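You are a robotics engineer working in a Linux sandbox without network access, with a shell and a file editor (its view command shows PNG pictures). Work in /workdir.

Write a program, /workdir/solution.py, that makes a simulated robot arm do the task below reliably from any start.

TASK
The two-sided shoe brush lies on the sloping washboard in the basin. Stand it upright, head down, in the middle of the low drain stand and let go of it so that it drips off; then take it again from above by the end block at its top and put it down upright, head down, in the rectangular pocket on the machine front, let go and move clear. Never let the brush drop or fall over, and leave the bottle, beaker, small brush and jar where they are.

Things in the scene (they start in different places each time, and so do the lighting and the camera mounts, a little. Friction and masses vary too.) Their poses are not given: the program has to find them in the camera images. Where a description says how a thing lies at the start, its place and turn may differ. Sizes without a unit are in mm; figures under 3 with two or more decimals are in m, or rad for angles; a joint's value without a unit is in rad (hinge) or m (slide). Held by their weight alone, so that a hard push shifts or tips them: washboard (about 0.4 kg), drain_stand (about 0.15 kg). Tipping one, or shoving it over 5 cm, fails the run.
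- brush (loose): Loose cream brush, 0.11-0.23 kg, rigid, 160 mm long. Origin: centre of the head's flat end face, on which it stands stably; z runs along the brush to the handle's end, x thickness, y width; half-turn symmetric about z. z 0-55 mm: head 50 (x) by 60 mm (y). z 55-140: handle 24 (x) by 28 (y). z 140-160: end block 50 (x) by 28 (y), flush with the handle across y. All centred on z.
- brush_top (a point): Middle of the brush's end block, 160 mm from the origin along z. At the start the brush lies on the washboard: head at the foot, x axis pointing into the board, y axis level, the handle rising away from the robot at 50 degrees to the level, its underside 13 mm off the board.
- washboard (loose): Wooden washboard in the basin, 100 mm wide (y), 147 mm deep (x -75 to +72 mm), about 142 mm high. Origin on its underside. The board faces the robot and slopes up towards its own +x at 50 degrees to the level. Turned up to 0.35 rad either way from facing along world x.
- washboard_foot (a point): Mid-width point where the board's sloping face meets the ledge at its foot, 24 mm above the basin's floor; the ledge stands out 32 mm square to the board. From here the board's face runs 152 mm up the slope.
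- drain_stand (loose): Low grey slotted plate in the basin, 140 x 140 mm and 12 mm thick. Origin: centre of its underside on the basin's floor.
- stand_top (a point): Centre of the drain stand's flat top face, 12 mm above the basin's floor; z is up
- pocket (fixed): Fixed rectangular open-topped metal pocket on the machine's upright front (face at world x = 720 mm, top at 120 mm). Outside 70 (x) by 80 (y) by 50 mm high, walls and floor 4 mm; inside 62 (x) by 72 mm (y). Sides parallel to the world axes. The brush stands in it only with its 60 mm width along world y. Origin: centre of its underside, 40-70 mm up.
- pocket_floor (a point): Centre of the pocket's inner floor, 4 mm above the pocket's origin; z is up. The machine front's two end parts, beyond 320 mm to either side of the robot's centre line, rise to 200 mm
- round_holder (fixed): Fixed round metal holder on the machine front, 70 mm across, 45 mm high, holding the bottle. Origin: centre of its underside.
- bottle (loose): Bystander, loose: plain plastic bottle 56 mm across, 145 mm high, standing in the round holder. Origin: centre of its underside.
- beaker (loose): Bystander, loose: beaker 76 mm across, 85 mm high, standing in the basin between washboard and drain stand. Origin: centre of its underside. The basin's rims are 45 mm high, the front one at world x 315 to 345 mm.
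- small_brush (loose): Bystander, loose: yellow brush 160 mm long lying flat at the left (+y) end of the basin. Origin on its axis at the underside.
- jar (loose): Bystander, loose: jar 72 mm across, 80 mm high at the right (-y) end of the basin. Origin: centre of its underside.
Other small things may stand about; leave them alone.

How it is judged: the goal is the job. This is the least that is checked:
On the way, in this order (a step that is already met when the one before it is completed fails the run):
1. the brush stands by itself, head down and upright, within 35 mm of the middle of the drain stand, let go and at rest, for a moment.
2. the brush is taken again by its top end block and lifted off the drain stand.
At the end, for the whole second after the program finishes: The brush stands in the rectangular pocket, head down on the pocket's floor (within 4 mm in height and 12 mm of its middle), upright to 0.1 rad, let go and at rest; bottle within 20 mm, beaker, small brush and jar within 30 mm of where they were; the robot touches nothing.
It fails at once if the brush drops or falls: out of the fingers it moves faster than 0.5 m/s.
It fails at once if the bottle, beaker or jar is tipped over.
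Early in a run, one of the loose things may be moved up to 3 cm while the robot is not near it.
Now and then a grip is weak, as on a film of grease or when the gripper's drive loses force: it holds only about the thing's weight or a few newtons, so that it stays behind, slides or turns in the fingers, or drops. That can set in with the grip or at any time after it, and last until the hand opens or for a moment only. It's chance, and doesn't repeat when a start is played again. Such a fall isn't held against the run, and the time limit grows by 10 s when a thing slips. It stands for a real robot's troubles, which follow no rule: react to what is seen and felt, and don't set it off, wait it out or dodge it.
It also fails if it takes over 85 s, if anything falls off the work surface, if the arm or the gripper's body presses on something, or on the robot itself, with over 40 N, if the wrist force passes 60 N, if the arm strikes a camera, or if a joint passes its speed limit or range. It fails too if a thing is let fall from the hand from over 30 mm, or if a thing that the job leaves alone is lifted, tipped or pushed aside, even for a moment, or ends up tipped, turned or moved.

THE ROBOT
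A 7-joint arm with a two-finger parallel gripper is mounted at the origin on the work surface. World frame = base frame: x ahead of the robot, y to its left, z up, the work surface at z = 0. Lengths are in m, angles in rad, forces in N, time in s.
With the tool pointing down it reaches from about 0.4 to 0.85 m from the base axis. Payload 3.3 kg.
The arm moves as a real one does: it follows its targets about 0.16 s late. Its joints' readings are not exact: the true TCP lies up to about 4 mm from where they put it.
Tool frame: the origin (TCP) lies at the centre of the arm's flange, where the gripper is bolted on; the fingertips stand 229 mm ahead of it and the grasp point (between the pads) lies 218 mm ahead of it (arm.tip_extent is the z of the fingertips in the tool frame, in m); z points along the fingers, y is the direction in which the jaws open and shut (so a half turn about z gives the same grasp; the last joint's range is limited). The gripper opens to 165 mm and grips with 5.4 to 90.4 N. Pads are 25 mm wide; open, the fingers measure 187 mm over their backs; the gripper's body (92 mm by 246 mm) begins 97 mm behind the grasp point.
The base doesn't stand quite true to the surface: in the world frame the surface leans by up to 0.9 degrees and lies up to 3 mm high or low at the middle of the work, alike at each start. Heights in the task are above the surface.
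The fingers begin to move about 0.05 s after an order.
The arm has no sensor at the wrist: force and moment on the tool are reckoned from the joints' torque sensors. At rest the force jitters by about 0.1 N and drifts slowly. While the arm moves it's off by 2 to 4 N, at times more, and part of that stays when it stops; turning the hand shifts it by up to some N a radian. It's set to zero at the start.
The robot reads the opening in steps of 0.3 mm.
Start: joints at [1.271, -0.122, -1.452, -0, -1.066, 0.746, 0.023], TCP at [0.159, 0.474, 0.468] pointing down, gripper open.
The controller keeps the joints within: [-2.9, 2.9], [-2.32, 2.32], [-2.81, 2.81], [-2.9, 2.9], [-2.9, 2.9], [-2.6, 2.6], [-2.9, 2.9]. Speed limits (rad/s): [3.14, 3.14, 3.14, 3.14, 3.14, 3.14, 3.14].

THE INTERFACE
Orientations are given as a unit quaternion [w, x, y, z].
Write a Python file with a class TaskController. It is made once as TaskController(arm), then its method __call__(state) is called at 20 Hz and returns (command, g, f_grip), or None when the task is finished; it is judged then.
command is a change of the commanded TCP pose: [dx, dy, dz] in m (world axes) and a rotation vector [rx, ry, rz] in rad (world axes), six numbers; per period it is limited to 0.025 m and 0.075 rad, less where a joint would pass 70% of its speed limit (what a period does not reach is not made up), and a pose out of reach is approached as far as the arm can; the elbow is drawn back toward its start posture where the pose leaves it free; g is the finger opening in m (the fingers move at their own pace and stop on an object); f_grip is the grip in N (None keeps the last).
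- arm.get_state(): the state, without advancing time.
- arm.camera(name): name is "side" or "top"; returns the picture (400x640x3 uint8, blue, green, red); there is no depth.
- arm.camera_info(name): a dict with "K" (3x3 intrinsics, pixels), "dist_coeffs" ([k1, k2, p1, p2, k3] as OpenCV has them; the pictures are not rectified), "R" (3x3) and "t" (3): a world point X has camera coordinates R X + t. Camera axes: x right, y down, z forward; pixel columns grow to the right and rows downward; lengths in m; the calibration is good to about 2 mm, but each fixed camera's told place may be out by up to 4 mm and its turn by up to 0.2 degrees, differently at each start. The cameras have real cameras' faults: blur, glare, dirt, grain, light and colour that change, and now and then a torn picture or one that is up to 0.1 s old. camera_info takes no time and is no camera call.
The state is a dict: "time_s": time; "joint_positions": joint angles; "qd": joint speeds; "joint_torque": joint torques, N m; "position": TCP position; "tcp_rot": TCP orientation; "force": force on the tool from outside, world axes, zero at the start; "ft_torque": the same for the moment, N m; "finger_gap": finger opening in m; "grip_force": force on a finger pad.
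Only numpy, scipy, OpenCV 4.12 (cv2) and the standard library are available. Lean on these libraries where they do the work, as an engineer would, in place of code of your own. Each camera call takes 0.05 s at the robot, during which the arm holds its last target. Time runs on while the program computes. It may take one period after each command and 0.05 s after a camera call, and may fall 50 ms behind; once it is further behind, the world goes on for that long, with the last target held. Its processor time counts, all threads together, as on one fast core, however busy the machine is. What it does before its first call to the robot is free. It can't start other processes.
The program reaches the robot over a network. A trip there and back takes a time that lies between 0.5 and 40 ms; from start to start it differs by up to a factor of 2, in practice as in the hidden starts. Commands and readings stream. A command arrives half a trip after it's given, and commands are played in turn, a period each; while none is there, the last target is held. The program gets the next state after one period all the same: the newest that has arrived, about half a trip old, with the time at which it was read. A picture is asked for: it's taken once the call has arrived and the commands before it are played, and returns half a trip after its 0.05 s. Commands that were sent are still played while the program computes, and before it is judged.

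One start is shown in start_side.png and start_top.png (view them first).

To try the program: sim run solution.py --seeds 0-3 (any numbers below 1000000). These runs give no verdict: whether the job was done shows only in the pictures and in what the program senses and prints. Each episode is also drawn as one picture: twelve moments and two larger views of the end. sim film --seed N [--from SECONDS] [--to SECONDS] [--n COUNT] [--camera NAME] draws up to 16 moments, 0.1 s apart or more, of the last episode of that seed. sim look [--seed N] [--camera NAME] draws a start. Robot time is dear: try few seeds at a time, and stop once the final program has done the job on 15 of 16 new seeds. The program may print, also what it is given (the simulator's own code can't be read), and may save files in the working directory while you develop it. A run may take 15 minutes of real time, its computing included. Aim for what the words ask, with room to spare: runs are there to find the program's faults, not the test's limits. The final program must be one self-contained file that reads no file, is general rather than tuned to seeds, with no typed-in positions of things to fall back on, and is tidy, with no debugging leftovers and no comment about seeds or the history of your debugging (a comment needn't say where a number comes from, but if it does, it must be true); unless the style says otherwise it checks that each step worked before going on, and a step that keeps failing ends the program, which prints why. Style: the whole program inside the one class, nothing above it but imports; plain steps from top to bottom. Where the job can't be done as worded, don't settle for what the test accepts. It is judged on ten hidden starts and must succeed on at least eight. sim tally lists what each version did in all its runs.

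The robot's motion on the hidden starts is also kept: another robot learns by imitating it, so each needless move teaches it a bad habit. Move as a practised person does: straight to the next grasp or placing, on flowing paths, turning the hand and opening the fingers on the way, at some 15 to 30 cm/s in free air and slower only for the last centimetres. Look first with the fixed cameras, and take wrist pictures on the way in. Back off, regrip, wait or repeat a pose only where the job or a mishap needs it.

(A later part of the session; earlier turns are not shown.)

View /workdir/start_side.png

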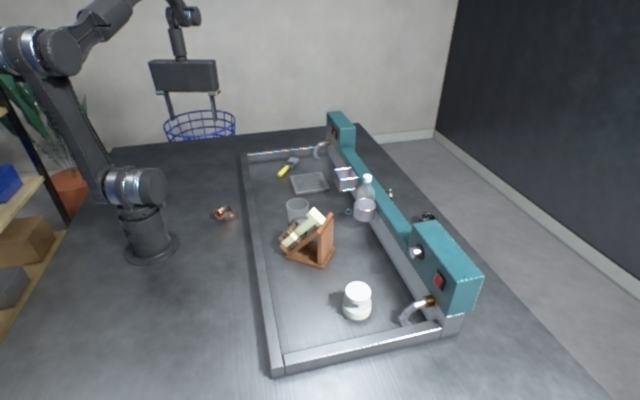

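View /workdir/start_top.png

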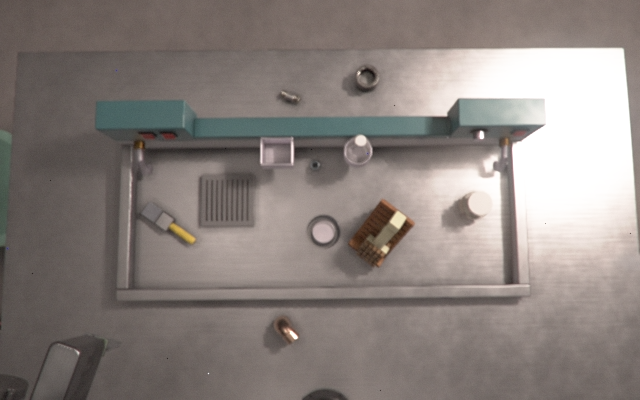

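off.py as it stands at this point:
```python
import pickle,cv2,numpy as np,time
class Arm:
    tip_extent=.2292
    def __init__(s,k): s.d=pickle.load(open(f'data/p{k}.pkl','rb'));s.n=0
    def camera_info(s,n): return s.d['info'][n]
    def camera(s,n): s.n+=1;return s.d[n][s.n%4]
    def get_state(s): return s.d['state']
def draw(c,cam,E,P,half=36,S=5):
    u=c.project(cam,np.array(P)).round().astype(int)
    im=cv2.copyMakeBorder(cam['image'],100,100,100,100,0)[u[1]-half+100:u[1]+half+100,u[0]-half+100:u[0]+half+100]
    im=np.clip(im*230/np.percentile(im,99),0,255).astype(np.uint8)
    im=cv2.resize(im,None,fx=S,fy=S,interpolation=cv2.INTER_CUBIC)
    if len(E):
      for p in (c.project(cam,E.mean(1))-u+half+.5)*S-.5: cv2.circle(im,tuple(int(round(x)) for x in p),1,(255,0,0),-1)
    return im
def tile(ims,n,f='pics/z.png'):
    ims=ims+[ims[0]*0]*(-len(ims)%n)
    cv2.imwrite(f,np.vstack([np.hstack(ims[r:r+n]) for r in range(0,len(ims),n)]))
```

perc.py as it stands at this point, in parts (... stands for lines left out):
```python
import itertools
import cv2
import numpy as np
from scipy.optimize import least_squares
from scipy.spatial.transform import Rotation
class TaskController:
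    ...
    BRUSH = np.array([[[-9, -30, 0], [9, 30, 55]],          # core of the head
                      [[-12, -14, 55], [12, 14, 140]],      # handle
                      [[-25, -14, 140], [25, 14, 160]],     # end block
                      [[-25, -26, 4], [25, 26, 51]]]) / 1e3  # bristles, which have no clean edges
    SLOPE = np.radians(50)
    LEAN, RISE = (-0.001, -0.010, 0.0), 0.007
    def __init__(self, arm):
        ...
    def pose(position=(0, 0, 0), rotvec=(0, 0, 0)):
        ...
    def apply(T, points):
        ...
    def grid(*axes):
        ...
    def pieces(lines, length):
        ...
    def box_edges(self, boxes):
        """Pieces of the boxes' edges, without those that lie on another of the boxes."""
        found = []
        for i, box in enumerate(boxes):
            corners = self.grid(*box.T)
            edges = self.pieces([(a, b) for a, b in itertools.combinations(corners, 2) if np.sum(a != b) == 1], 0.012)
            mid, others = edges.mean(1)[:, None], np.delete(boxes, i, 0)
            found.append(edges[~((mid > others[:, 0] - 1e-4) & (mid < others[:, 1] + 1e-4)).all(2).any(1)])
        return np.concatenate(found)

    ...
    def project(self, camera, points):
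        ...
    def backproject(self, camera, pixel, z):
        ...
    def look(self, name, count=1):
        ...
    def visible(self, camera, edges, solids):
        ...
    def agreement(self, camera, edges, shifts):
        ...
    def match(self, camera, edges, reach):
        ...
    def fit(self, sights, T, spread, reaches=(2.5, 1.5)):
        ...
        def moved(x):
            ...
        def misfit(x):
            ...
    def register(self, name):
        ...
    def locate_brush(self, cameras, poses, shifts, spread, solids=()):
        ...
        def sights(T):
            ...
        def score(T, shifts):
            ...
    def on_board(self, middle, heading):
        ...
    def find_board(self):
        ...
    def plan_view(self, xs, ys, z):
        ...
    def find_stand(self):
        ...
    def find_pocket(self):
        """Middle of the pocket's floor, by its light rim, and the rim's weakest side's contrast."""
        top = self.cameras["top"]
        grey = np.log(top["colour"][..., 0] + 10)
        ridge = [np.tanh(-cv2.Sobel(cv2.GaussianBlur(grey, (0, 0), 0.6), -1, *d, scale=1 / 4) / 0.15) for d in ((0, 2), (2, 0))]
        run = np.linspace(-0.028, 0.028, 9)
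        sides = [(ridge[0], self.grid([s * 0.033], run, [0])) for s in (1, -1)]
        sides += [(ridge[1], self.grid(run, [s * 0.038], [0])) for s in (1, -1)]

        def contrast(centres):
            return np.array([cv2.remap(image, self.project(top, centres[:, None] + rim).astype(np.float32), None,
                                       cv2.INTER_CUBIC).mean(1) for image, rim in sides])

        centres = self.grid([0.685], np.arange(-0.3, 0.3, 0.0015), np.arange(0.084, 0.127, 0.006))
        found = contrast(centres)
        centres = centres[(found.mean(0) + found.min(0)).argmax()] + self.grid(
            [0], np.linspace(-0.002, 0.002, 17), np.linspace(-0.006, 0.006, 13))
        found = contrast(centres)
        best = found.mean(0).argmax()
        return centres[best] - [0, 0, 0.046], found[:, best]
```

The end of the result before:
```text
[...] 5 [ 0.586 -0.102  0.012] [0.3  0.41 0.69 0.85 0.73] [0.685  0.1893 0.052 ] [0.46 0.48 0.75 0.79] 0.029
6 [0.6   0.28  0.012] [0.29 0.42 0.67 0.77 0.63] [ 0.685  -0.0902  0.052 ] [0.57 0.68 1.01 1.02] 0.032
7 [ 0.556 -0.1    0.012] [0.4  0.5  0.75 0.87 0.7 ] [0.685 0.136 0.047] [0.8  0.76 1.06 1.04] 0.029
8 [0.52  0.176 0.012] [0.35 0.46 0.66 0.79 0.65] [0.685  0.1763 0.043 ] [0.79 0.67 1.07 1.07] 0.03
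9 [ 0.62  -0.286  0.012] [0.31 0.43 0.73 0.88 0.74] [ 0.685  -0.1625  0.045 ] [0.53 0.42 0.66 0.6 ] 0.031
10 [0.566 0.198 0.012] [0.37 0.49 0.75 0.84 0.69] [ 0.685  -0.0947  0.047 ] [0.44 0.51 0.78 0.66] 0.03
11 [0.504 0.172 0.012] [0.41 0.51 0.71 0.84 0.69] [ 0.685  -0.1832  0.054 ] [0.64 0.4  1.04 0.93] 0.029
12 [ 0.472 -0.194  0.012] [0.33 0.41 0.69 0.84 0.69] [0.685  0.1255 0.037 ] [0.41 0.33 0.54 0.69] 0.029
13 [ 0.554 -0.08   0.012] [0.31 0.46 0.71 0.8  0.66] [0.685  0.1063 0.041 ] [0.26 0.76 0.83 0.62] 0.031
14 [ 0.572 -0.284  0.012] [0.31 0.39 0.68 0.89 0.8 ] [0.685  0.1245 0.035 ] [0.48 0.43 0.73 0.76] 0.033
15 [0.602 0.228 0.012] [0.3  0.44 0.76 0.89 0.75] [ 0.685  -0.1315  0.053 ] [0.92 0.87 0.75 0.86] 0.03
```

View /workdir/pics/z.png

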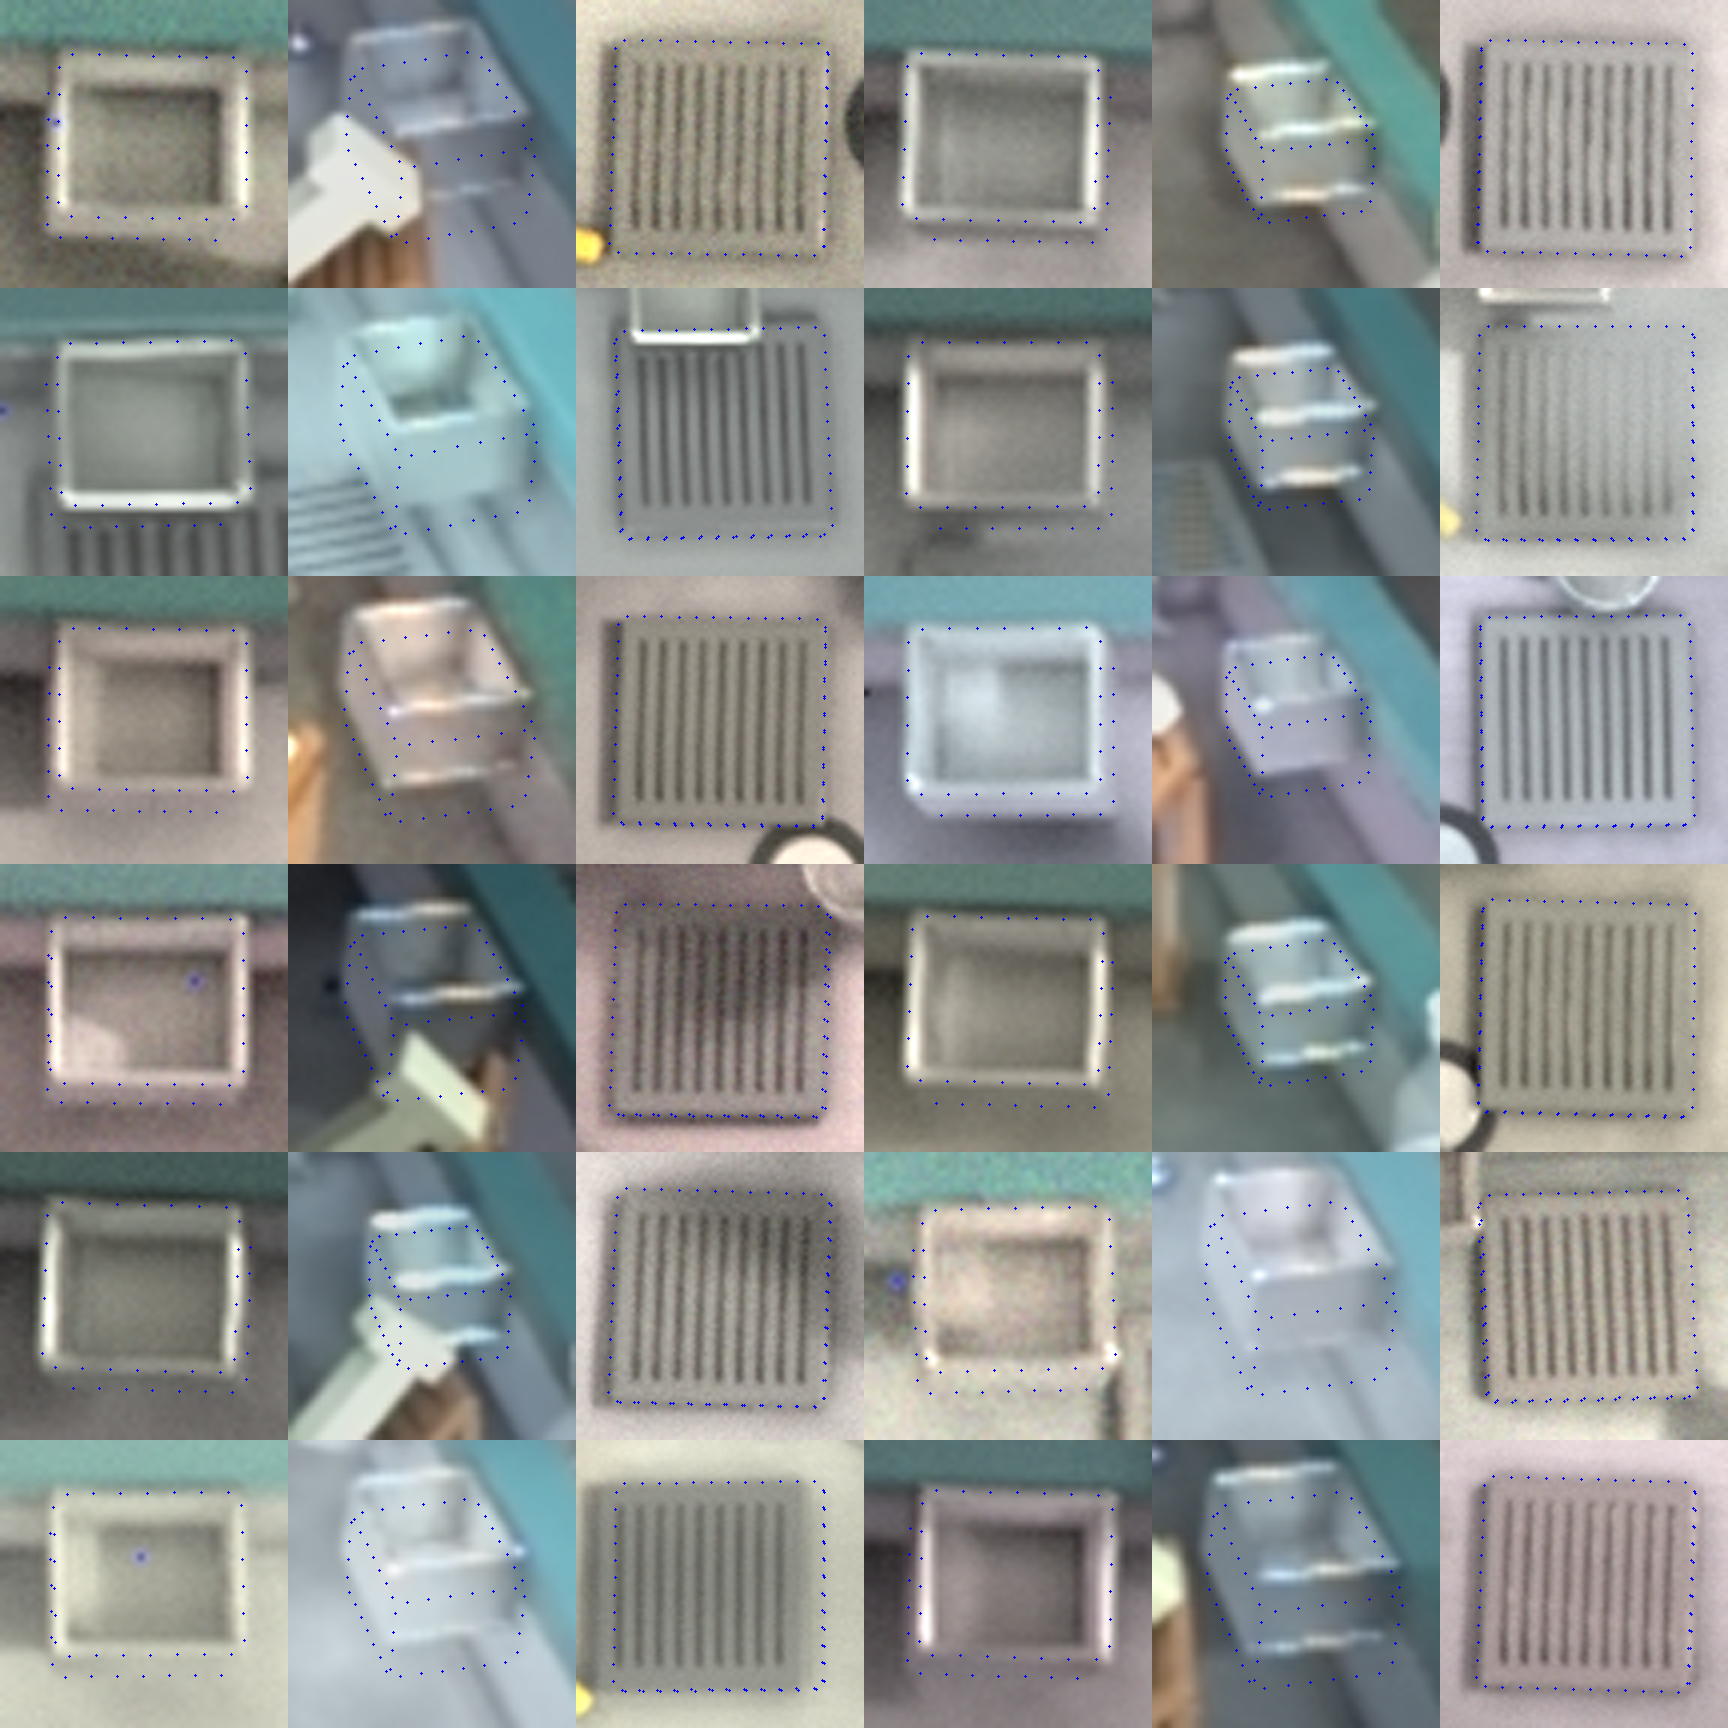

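```bash
cd /workdir; python3 - <<'E'
s=open('perc.py').read()
i=s.index("        centres = self.grid([0.685]")
s=s[:i]+'''        centres = self.grid(np.arange(0.677, 0.69, 0.002), np.arange(-0.3, 0.3, 0.0015), [0.105])
        found = contrast(centres)
        fine = np.linspace(-0.002, 0.002, 11)
        centres = centres[(found.mean(0) + found.min(0)).argmax()] + self.grid(fine, fine, [0])
        found = contrast(centres)
        best = found.mean(0).argmax()
        pixel = self.project(top, centres[best])
        floors = np.array([self.backproject(top, pixel, z) for z in np.arange(0.084, 0.127, 0.001)]) - [0, 0, 0.046]
        side = self.cameras["side"]
        edges = self.box_edges(self.POCKET)
        edges = edges[self.visible(side, edges + floors[20], [(self.pose(floors[20]), self.POCKET)])]
        score = self.agreement(side, edges + floors[20], floors - floors[20]).mean(1)
        self.dbg=score
        return floors[score.argmax()], found[:, best]
'''
s=s.replace("    SLOPE =","    POCKET = np.array([[[-33, -38, -4], [33, 38, 46]]]) / 1e3\n    PITCH = 0.0135\n    SLOPE =")
s=s.replace("corners = self.grid(*box.T)","corners = self.grid(*box.T)")
open('perc.py','w').write(s)
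E
cat > t2.py <<'E'
from off import *
from perc import *
ims=[];st=[]
for k in range(16):
    c=TaskController(Arm(k))
    cams=[c.look(n,3) for n in('top','side')]
    for n in('top','side'): c.register(n)
    t0=time.time()
    p,f=c.find_pocket()
    print(k,p.round(4),f.round(2),round(time.time()-t0,3),(c.dbg[::3]*100).astype(int))
    B=np.array([[[-.035,-.04,-.004],[.035,.04,.046]]])+p
    for b,cam,h,S in((B,cams[0],22,6),(B,cams[1],22,6)):
        E=c.box_edges(b);ims.append(draw(c,cam,E[c.visible(cam,E,[(np.eye(4),b)])],b[0].mean(0),h,S))
tile(ims,6)
E
OMP_NUM_THREADS=1 python3 t2.py
```

View /workdir/pics/z.png

```text
0 [ 0.6808 -0.1485  0.062 ] [0.54 0.33 0.89 0.84] 0.03 [-10 -10  -8  -6   0  10  19  26  28  27  25  24  19  13   8]
1 [0.6817 0.1647 0.075 ] [0.83 0.67 1.03 1.08] 0.033 [ 2  0 -1  0  3  7 16 26 37 44 48 50 52 52 50]
2 [ 0.6796 -0.1717  0.06  ] [0.97 1.15 0.82 0.79] 0.033 [-3 -3 -1  2 10 18 26 30 29 24 16  9  7  8  7]
3 [0.6805 0.163  0.052 ] [0.54 0.48 1.07 0.87] 0.029 [45 50 52 54 56 56 55 51 44 36 25 18 13 11 12]
4 [ 0.6805 -0.1759  0.056 ] [0.41 0.41 0.92 0.87] 0.026 [ 8 13 22 34 43 49 52 51 47 40 31 22 17 15 15]
5 [0.6806 0.1864 0.072 ] [0.46 0.48 0.75 0.79] 0.033 [ 0  0  1  3  5  8 14 22 28 34 38 40 39 35 28]
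6 [ 0.6809 -0.0893  0.072 ] [0.57 0.64 1.03 1.07] 0.03 [ 1  3  5  9 16 26 34 36 37 38 40 42 41 34 23]
7 [0.6815 0.1342 0.062 ] [0.8  0.76 1.07 1.05] 0.03 [ 8 15 24 35 44 50 54 57 58 57 55 51 45 36 27]
8 [0.6808 0.1733 0.064 ] [0.78 0.68 1.07 1.06] 0.03 [ 7 14 20 25 27 29 30 32 34 34 31 26 18 11  6]
9 [ 0.6796 -0.1597  0.069 ] [0.52 0.4  0.68 0.61] 0.029 [-1 -1 -1 -1  0  1  4 10 18 25 27 27 24 20 14]
10 [ 0.6799 -0.0934  0.07  ] [0.43 0.44 0.81 0.69] 0.031 [-4 -4 -3 -2  0  2  6 14 21 26 30 31 28 24 17]
11 [ 0.6811 -0.1807  0.073 ] [0.64 0.39 1.05 0.94] 0.03 [ 4  3  1  0  1  3  6 16 30 41 47 50 51 49 45]
12 [0.6798 0.1234 0.059 ] [0.42 0.24 0.58 0.73] 0.032 [ 8 11 16 23 32 39 44 45 44 38 31 24 18 14 12]
13 [0.6806 0.1042 0.063 ] [0.24 0.72 0.86 0.65] 0.031 [ 6  8 11 15 22 28 33 36 39 38 35 28 20 15 12]
14 [0.6802 0.1217 0.061 ] [0.37 0.39 0.75 0.77] 0.03 [ 3  5 10 17 25 30 33 36 36 34 28 20 14 10  8]
15 [ 0.6807 -0.1295  0.073 ] [0.92 0.87 0.75 0.85] 0.031 [-2 -2 -2 -2 -2 -1  0  4 11 18 24 29 30 27 20]
```

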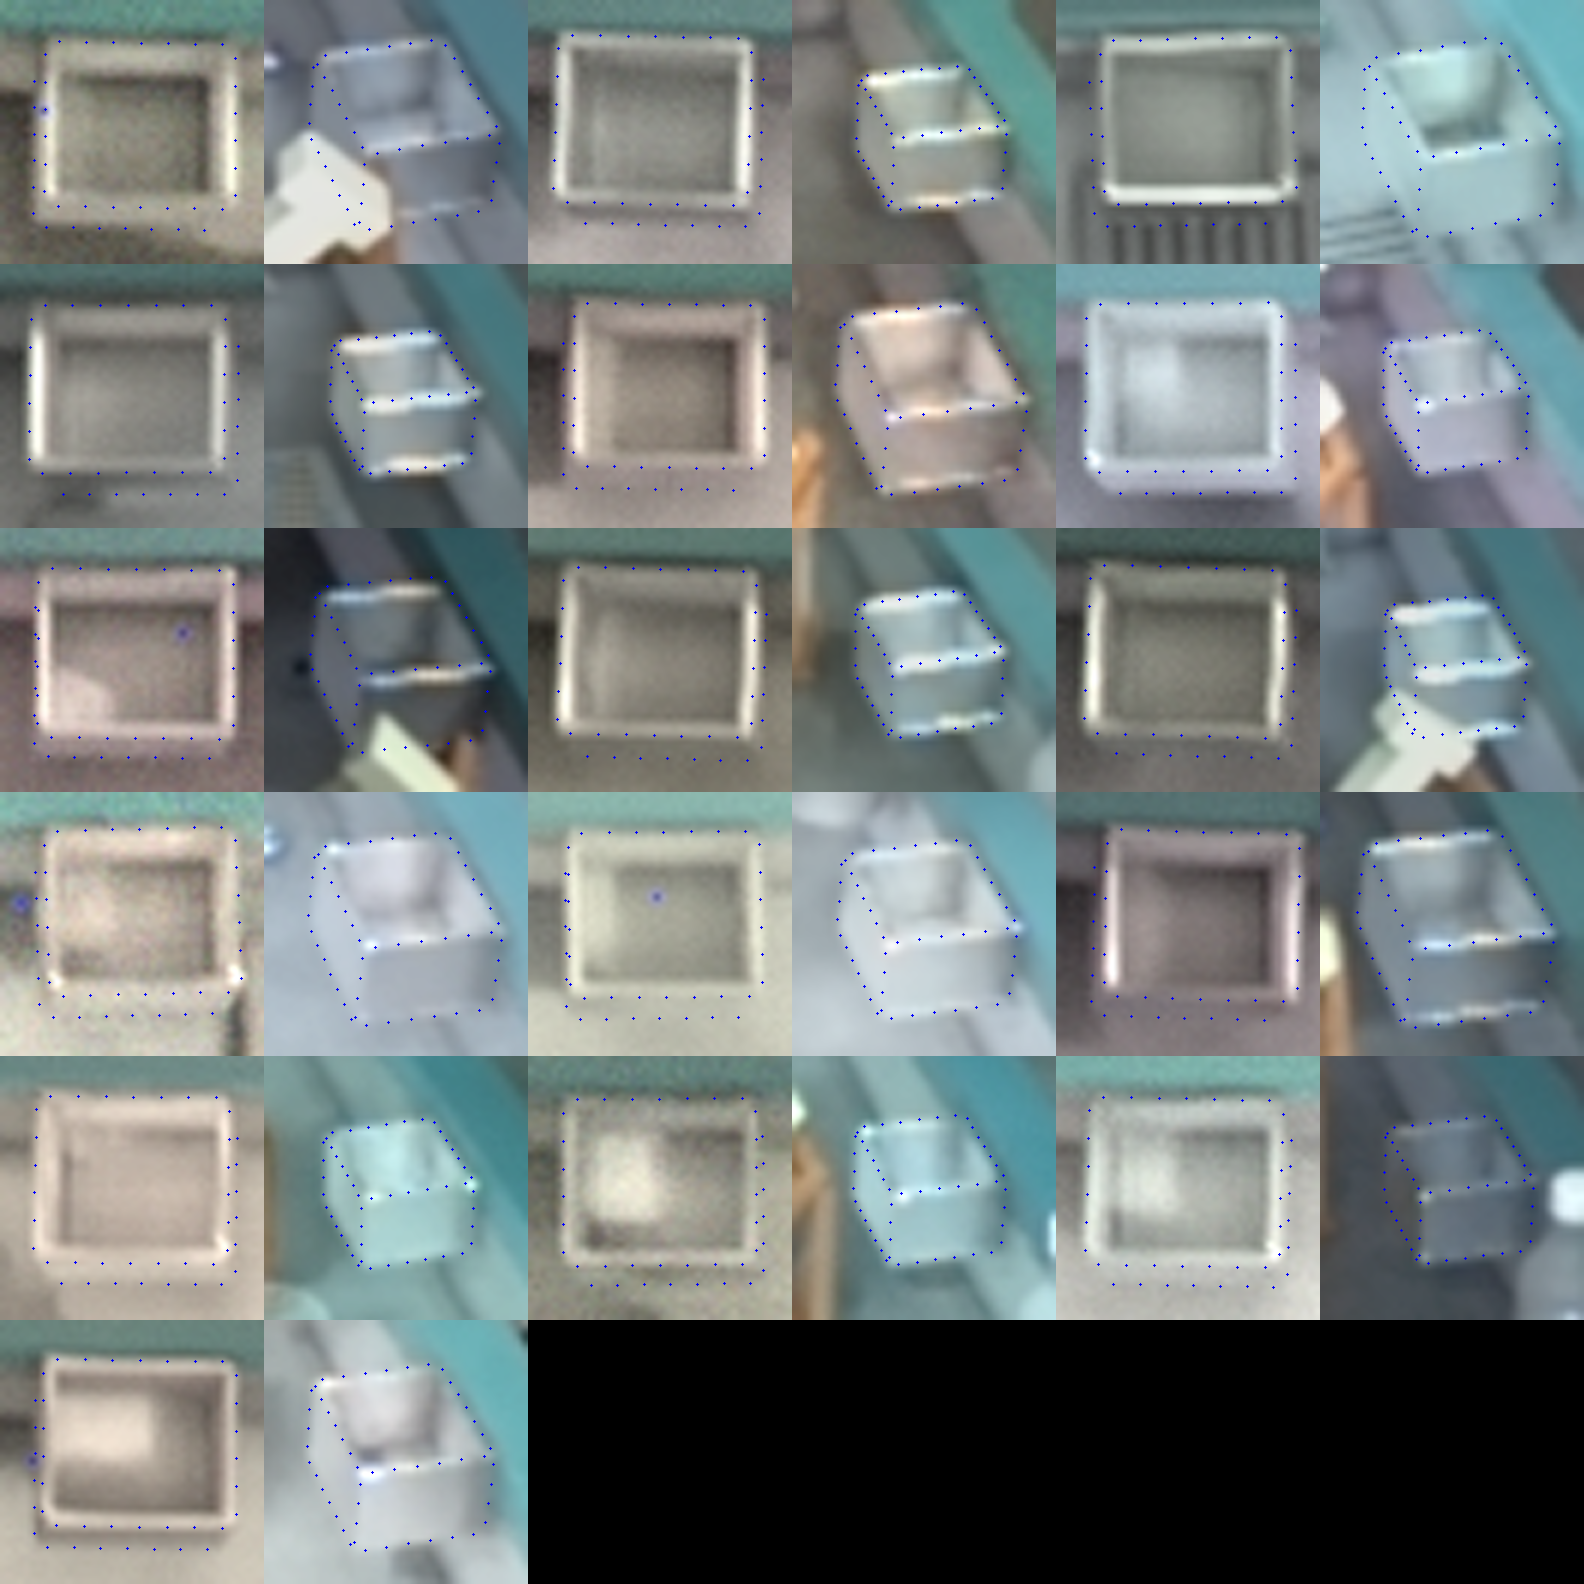

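```bash
cd /workdir; mkdir -p logs; cat > mot.py <<'E'

    # ---------------------------------------------------------------- motion
    def hand(self):
        T = np.eye(4)
        T[:3, :3] = Rotation.from_quat(self.state["tcp_rot"], scalar_first=True).as_matrix()
        T[:3, 3] = self.state["position"]
        return np.linalg.inv(self.world_from_surface) @ T @ self.pose([0, 0, 0.218])

    def command(self, target):
        old, new = (self.world_from_surface @ T @ self.pose([0, 0, -0.218]) for T in (self.target, target))
        self.target = target
        turn = Rotation.from_matrix(new[:3, :3] @ old[:3, :3].T).as_rotvec()
        return np.r_[new[:3, 3] - old[:3, 3], turn], self.opening, self.grip

    def wait(self, seconds):
        for _ in range(round(seconds / 0.05)):
            yield self.command(self.target)

    def move(self, *legs, stop=None, ramp=9):
        end = legs[-1][0]
        def coords(T):
            return np.r_[T[:3, 3], Rotation.from_matrix(T[:3, :3] @ end[:3, :3].T).as_rotvec()]
        points, times = [coords(self.target)], [0]
        for T, speed in legs:
            points.append(coords(T))
            step = points[-1] - points[-2]
            times.append(times[-1] + max(np.linalg.norm(step[:3]) / speed, np.linalg.norm(step[3:]) / 0.8, 0.05))
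        clock = np.arange(2 - ramp, np.ceil(times[-1] / 0.05) + ramp) * 0.05
        window = np.hanning(ramp + 2)[1:-1]
        path = np.transpose([np.convolve(np.interp(clock, times, c), window / window.sum(), "valid") for c in np.transpose(points)])
        for row in path:
            if stop and stop():
                return True
            T = self.pose(row[:3], row[3:])
            T[:3, :3] = T[:3, :3] @ end[:3, :3]
            yield self.command(T)
        return False

    def __call__(self, state):
        self.state = state
        return next(self.steps, None)

    def up(self, T, dz):
        return self.pose([0, 0, dz]) @ T

    def snap(self, tag):
        self.look("top"); self.look("side")
        print(tag, round(self.state["time_s"],2), (self.hand()-self.target)[:3,3].round(4), self.state["force"].round(1), self.state["finger_gap"], self.state["grip_force"], self.state["joint_positions"].round(2))

    def down(self, T):
        yield from self.wait(0.3)
        f0 = self.state["force"][2]
        hit = yield from self.move((self.up(T, 0.012), 0.08), (self.up(T, -0.015), 0.02), ramp=3, stop=lambda: self.state["force"][2] - f0 > 7)
        print("touch", hit, (self.hand()-T)[:3,3].round(4), (self.target-T)[:3,3].round(4))
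        yield from self.wait(0.4)
        print("touch", self.state["force"][2] - f0, (self.hand()-T)[:3,3].round(4))

    def run(self):
        self.opening, self.grip = 0.07, 60
        self.target = self.hand()
        cams = [self.look(n, 3) for n in ("top", "side")]
        for n in ("top", "side"): self.register(n)
        g = np.arange(-.04, .041, .004)
        b = self.find_board()
        T, q = self.locate_brush(cams, [self.on_board(b, h) for h in np.arange(-.8, .81, .1)], self.grid(g, g, [0]), [.005] * 3 + [.01, .01, .05])
        stand, _ = self.find_stand(); pocket, _ = self.find_pocket()
        B = self.on_board(self.apply(T, [0, 0, .1]), np.arctan2(T[1, 2], T[0, 2])); B[2,3]=T[2,3]
        print(B[:3,3], q, stand, pocket)
        G = self.pose([-0.002, 0, 0.138], [0, np.radians(180 - 33), 0])
        H = B @ G
        yield from self.move((H @ self.pose([0, 0, -0.12]), 0.28), (H @ self.pose([0, 0, -0.06]), 0.2))
        yield from self.wait(0.3); self.snap("pre")
        yield from self.move((H, 0.12), ramp=5)
        self.opening = 0
        yield from self.wait(1.0); self.snap("grip")
        S = self.pose(stand) @ G
        lift = self.up(H, 0.07)
        high = S.copy(); high[:2, 3] = H[:2, 3] * .8 + S[:2, 3] * .2; high[2, 3] = 0.305
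        high[:3,:3] = (H[:3,:3] @ Rotation.from_rotvec(.5*Rotation.from_matrix(H[:3,:3].T@S[:3,:3]).as_rotvec()).as_matrix())
        yield from self.move((lift, 0.15), (high, .25), (self.up(S, 0.15), 0.25), (self.up(S, 0.025), 0.2))
        yield from self.wait(0.3); self.snap("hover")
        yield from self.down(S)
        placed = self.hand() @ np.linalg.inv(G)
        self.opening = 0.07
        yield from self.wait(0.6); self.snap("released")
        G2 = self.pose([0, 0, 0.151], [0, np.pi, 0])
        H2 = placed @ G2
        yield from self.move((self.up(H2, 0.04), 0.15))
        yield from self.wait(0.3); self.snap("above")
        yield from self.move((H2, 0.1), ramp=5)
        self.opening = 0
        yield from self.wait(1.0); self.snap("grip2")
        P = self.pose(pocket) @ G2
        a = self.up(H2, 0.15); b = P.copy(); b[2, 3] = a[2, 3]; c = b.copy(); c[0, 3] = min(.59, .5*(a[0,3]+b[0,3]))
        yield from self.move((a, 0.2), (c, .25), (b, .2), (self.up(P, 0.06), 0.15))
        yield from self.wait(0.3); self.snap("hover2")
        yield from self.down(P)
        self.opening = 0.07
        yield from self.wait(0.6); self.snap("released2")
        yield from self.move((self.up(self.target, 0.08), 0.2))
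        self.snap("end")
E
cat > logw.py <<'E'

import pickle, os, time
_Base = TaskController
class _Arm:
    def __init__(s, arm, log): s.a=arm; s.log=log; s.tip_extent=arm.tip_extent
    def camera_info(s,n): s.log['info'][n]=s.a.camera_info(n); return s.log['info'][n]
    def get_state(s): return s.a.get_state()
    def camera(s,n):
        im=s.a.camera(n); s.log['pics'].append((n,len(s.log['st']),im)); return im
class TaskController(_Base):
    def __init__(s, arm):
        s.log={'info':{},'pics':[],'st':[],'cmd':[],'tgt':[]}
        np.set_printoptions(precision=4,suppress=True,linewidth=160)
        _Base.__init__(s,_Arm(arm,s.log))
        if not hasattr(s,'steps'): s.steps=s.run()
        s.fn='/workdir/logs/r%d.pkl'%len(os.listdir('/workdir/logs')); open(s.fn,'wb').close(); print(s.fn)
    def __call__(s,st):
        s.log['st'].append(st)
        try: r=_Base.__call__(s,st)
        except Exception:
            pickle.dump(s.log,open(s.fn,'wb')); raise
        s.log['cmd'].append(r); s.log['tgt'].append(s.target)
        if r is None or len(s.log['st'])%100==0: pickle.dump(s.log,open(s.fn,'wb'))
        return r
E
cat perc.py mot.py logw.py > dev.py; time sim run dev.py --seeds 0-1
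```

```text
seed 0: ran (23.74 s, 0.19 s of it while the program computed)
  peaks (forces smoothed over 0.04 s; joint_speed as a share of its limit): {'wrist_N': 12.39, 'joint_speed': 0.32}
  printed:
    /workdir/logs/r1.pkl
    [ 0.4445 -0.1607  0.0412] 0.6386798360479801 [0.576 0.148 0.012] [0.6805 0.1626 0.052 ]
    pre 4.38 [ 0.0003 -0.0004  0.0006] [ 2.6 -4.9 -2.2] 0.069916 0.0 [-0.36  0.14 -1.26  0.02 -0.99  0.85  0.11]
    grip 6.22 [ 0.0005 -0.0001  0.0015] [ 1.6 -5.   1.2] 0.02772 59.63121062144637 [-0.36  0.13 -1.38  0.02 -0.97  0.76  0.11]
    hover 9.8 [ 0.0004 -0.0003  0.003 ] [ 2.  -4.6 -0.1] 0.02772 59.607002679258585 [ 0.49 -0.45 -2.   -0.3  -0.87  0.21  0.56]
    touch True [ 0.0025  0.001  -0.0002] [ 0.      0.     -0.0087]
    touch 12.172247011530514 [ 0.0045  0.0019 -0.0003]
    released 12.48 [0.0006 0.0006 0.0019] [ 1.8 -1.8  2.1] 0.069916 0.0 [ 0.49 -0.44 -2.06 -0.32 -0.84  0.17  0.59]
    above 14.02 [-0.      0.0006  0.0006] [ 1.4 -1.6 -0.5] 0.069916 0.0 [ 0.28  0.08 -1.34 -0.01 -0.94  0.74  0.27]
    grip2 15.8 [0.0007 0.0006 0.0015] [ 1.6 -3.1  2.2] 0.02772 59.98967807739973 [ 0.28  0.09 -1.41 -0.01 -0.93  0.68  0.27]
    hover2 18.23 [0.0004 0.0005 0.001 ] [ 2.2 -3.3 -2.6] 0.02772 59.975741654634476 [ 0.26  0.36 -0.93 -0.01 -0.86  0.98  0.25]
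    touch True [ 0.0006  0.0006 -0.0018] [ 0.     0.    -0.008]
    touch 13.50638137648341 [ 0.0007  0.0006 -0.0018]
    released2 21.32 [0.0009 0.0006 0.0015] [ 1.2 -1.2 -0. ] 0.069916 0.0 [ 0.26  0.35 -1.06 -0.   -0.84  0.87  0.25]
    end 22.3 [ 0.001   0.0004 -0.0022] [ 3.4 -2.8  0.5] 0.069916 0.0 [ 0.26  0.36 -0.91 -0.   -0.86  0.99  0.25]
seed 1: ran (22.65 s, 0.08 s of it while the program computed)
  peaks (forces smoothed over 0.04 s; joint_speed as a share of its limit): {'wrist_N': 10.57, 'joint_speed': 0.32}
  printed:
    /workdir/logs/r0.pkl
    [0.5058 0.2422 0.0438] 0.5271403062111399 [ 0.602 -0.2    0.012] [ 0.6796 -0.1717  0.06  ]
    pre 3.29 [0.0007 0.0007 0.0012] [-1.5  1.4  0.4] 0.069916 0.0 [ 0.41  0.36 -1.02  0.02 -0.9   0.96  0.25]
    grip 5.13 [0.0006 0.0007 0.0016] [-3.7  0.2  2.1] 0.02772 59.85390588641167 [ 0.41  0.34 -1.15  0.02 -0.89  0.86  0.25]
    hover 9.07 [0.0004 0.0003 0.0027] [-3.5  0.9 -2.8] 0.02772 59.84832398593426 [-0.51 -0.32 -1.89  0.32 -0.83  0.24 -0.6 ]
    touch True [0.0023 0.0001 0.0032] [ 0.      0.     -0.0048]
    touch 11.190699328083497 [ 0.0043 -0.0006  0.003 ]
    released 11.56 [0.0005 0.0004 0.0018] [-2.2 -0.1 -1. ] 0.069916 0.0 [-0.51 -0.31 -1.93  0.33 -0.8   0.21 -0.62]
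    above 13.1 [0.0003 0.0012 0.0006] [-2.4  0.7 -0.1] 0.069916 0.0 [-0.3   0.18 -1.24  0.   -0.91  0.78 -0.31]
    grip2 14.83 [0.0008 0.0003 0.0016] [-3.9  1.6  2.8] 0.027412 59.95422542095184 [-0.3   0.18 -1.3   0.   -0.9   0.72 -0.31]
    hover2 17.32 [ 0.0002 -0.0003  0.0009] [-2.6  1.7 -2. ] 0.027412 59.959518760442734 [-0.23  0.37 -0.91  0.   -0.86  1.   -0.23]
    touch True [0.0007 0.0003 0.002 ] [ 0.     0.    -0.004]
    touch 11.339433455652316 [0.0018 0.     0.0018]
    released2 20.21 [0.0006 0.0004 0.0016] [-3.   0.2 -0.3] 0.069916 0.0 [-0.23  0.36 -1.04  0.   -0.85  0.89 -0.23]
    end 21.2 [ 0.001   0.0005 -0.0023] [-0.3  1.1 -0.7] 0.069916 0.0 [-0.23  0.37 -0.88  0.   -0.86  1.02 -0.23]
seed 0 drawn, picture: /workdir/pics/film_18_0.png
seed 1 drawn, picture: /workdir/pics/film_18_1.png
2 run

real	1m7.570s
user	0m0.047s
sys	0m0.021s
```

View /workdir/pics/film_18_0.png

```bash
cd /workdir; cat > v5.py <<'E'
from off import *
import sys
L=pickle.load(open(sys.argv[1],'rb'))
ims=[]
for n,i,im in L['pics'][6:]:
    ims.append(cv2.resize(im[60:330,130:510] if n=='top' else im[60:330,130:510],None,fx=1.15,fy=1.15,interpolation=cv2.INTER_CUBIC))
tile(ims[:16],4)
E
python3 v5.py logs/r1.pkl; python3 -c "import matplotlib" 
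```

View /workdir/pics/z.png

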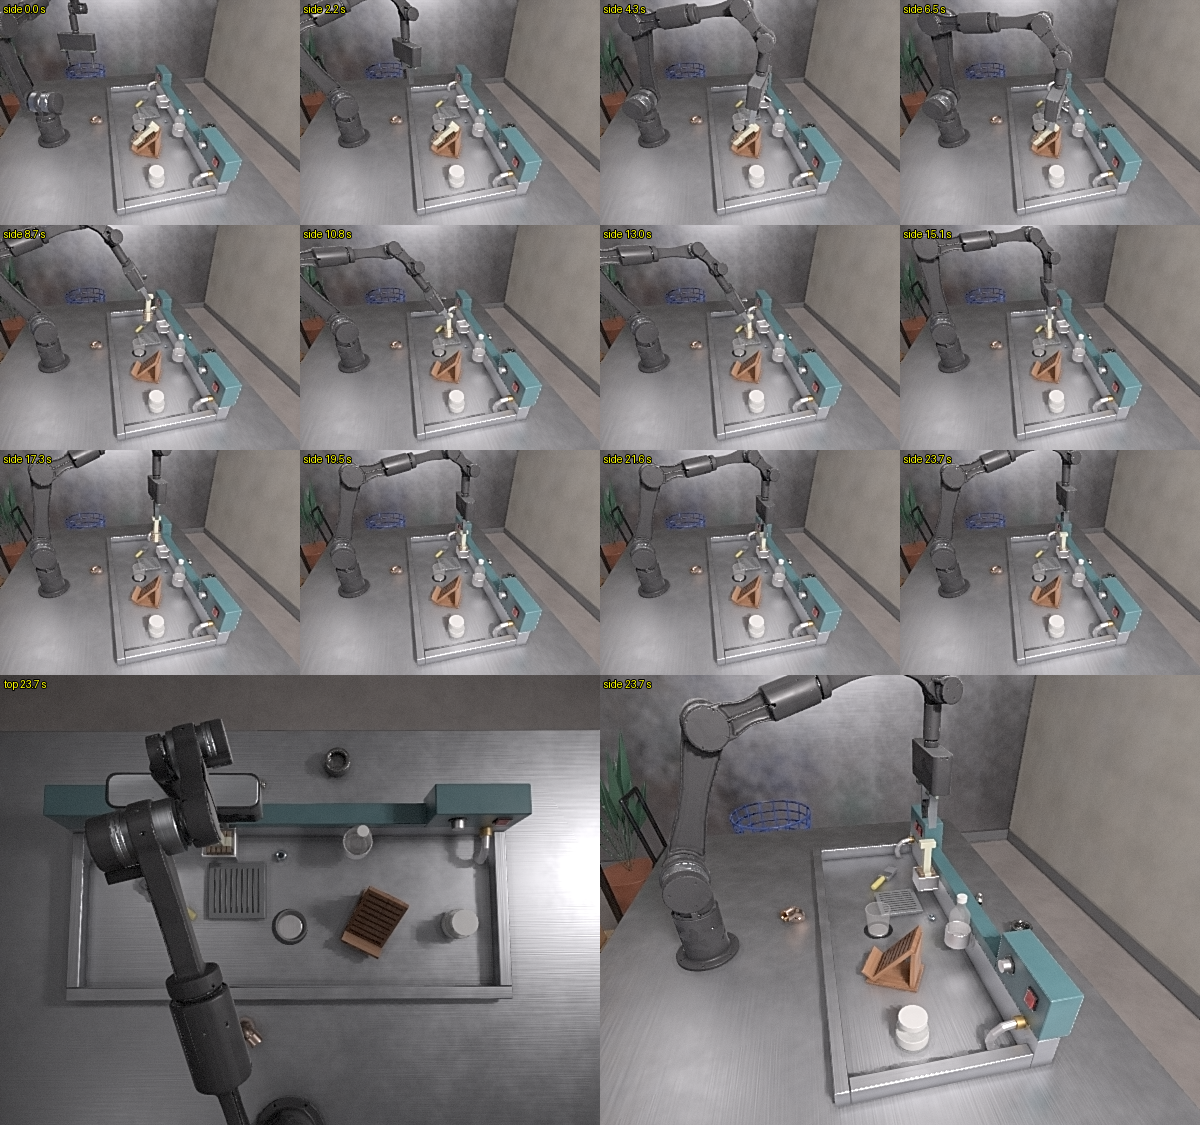

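```text
Traceback (most recent call last):
  File "<string>", line 1, in <module>
    import matplotlib
ModuleNotFoundError: No module named 'matplotlib'
```

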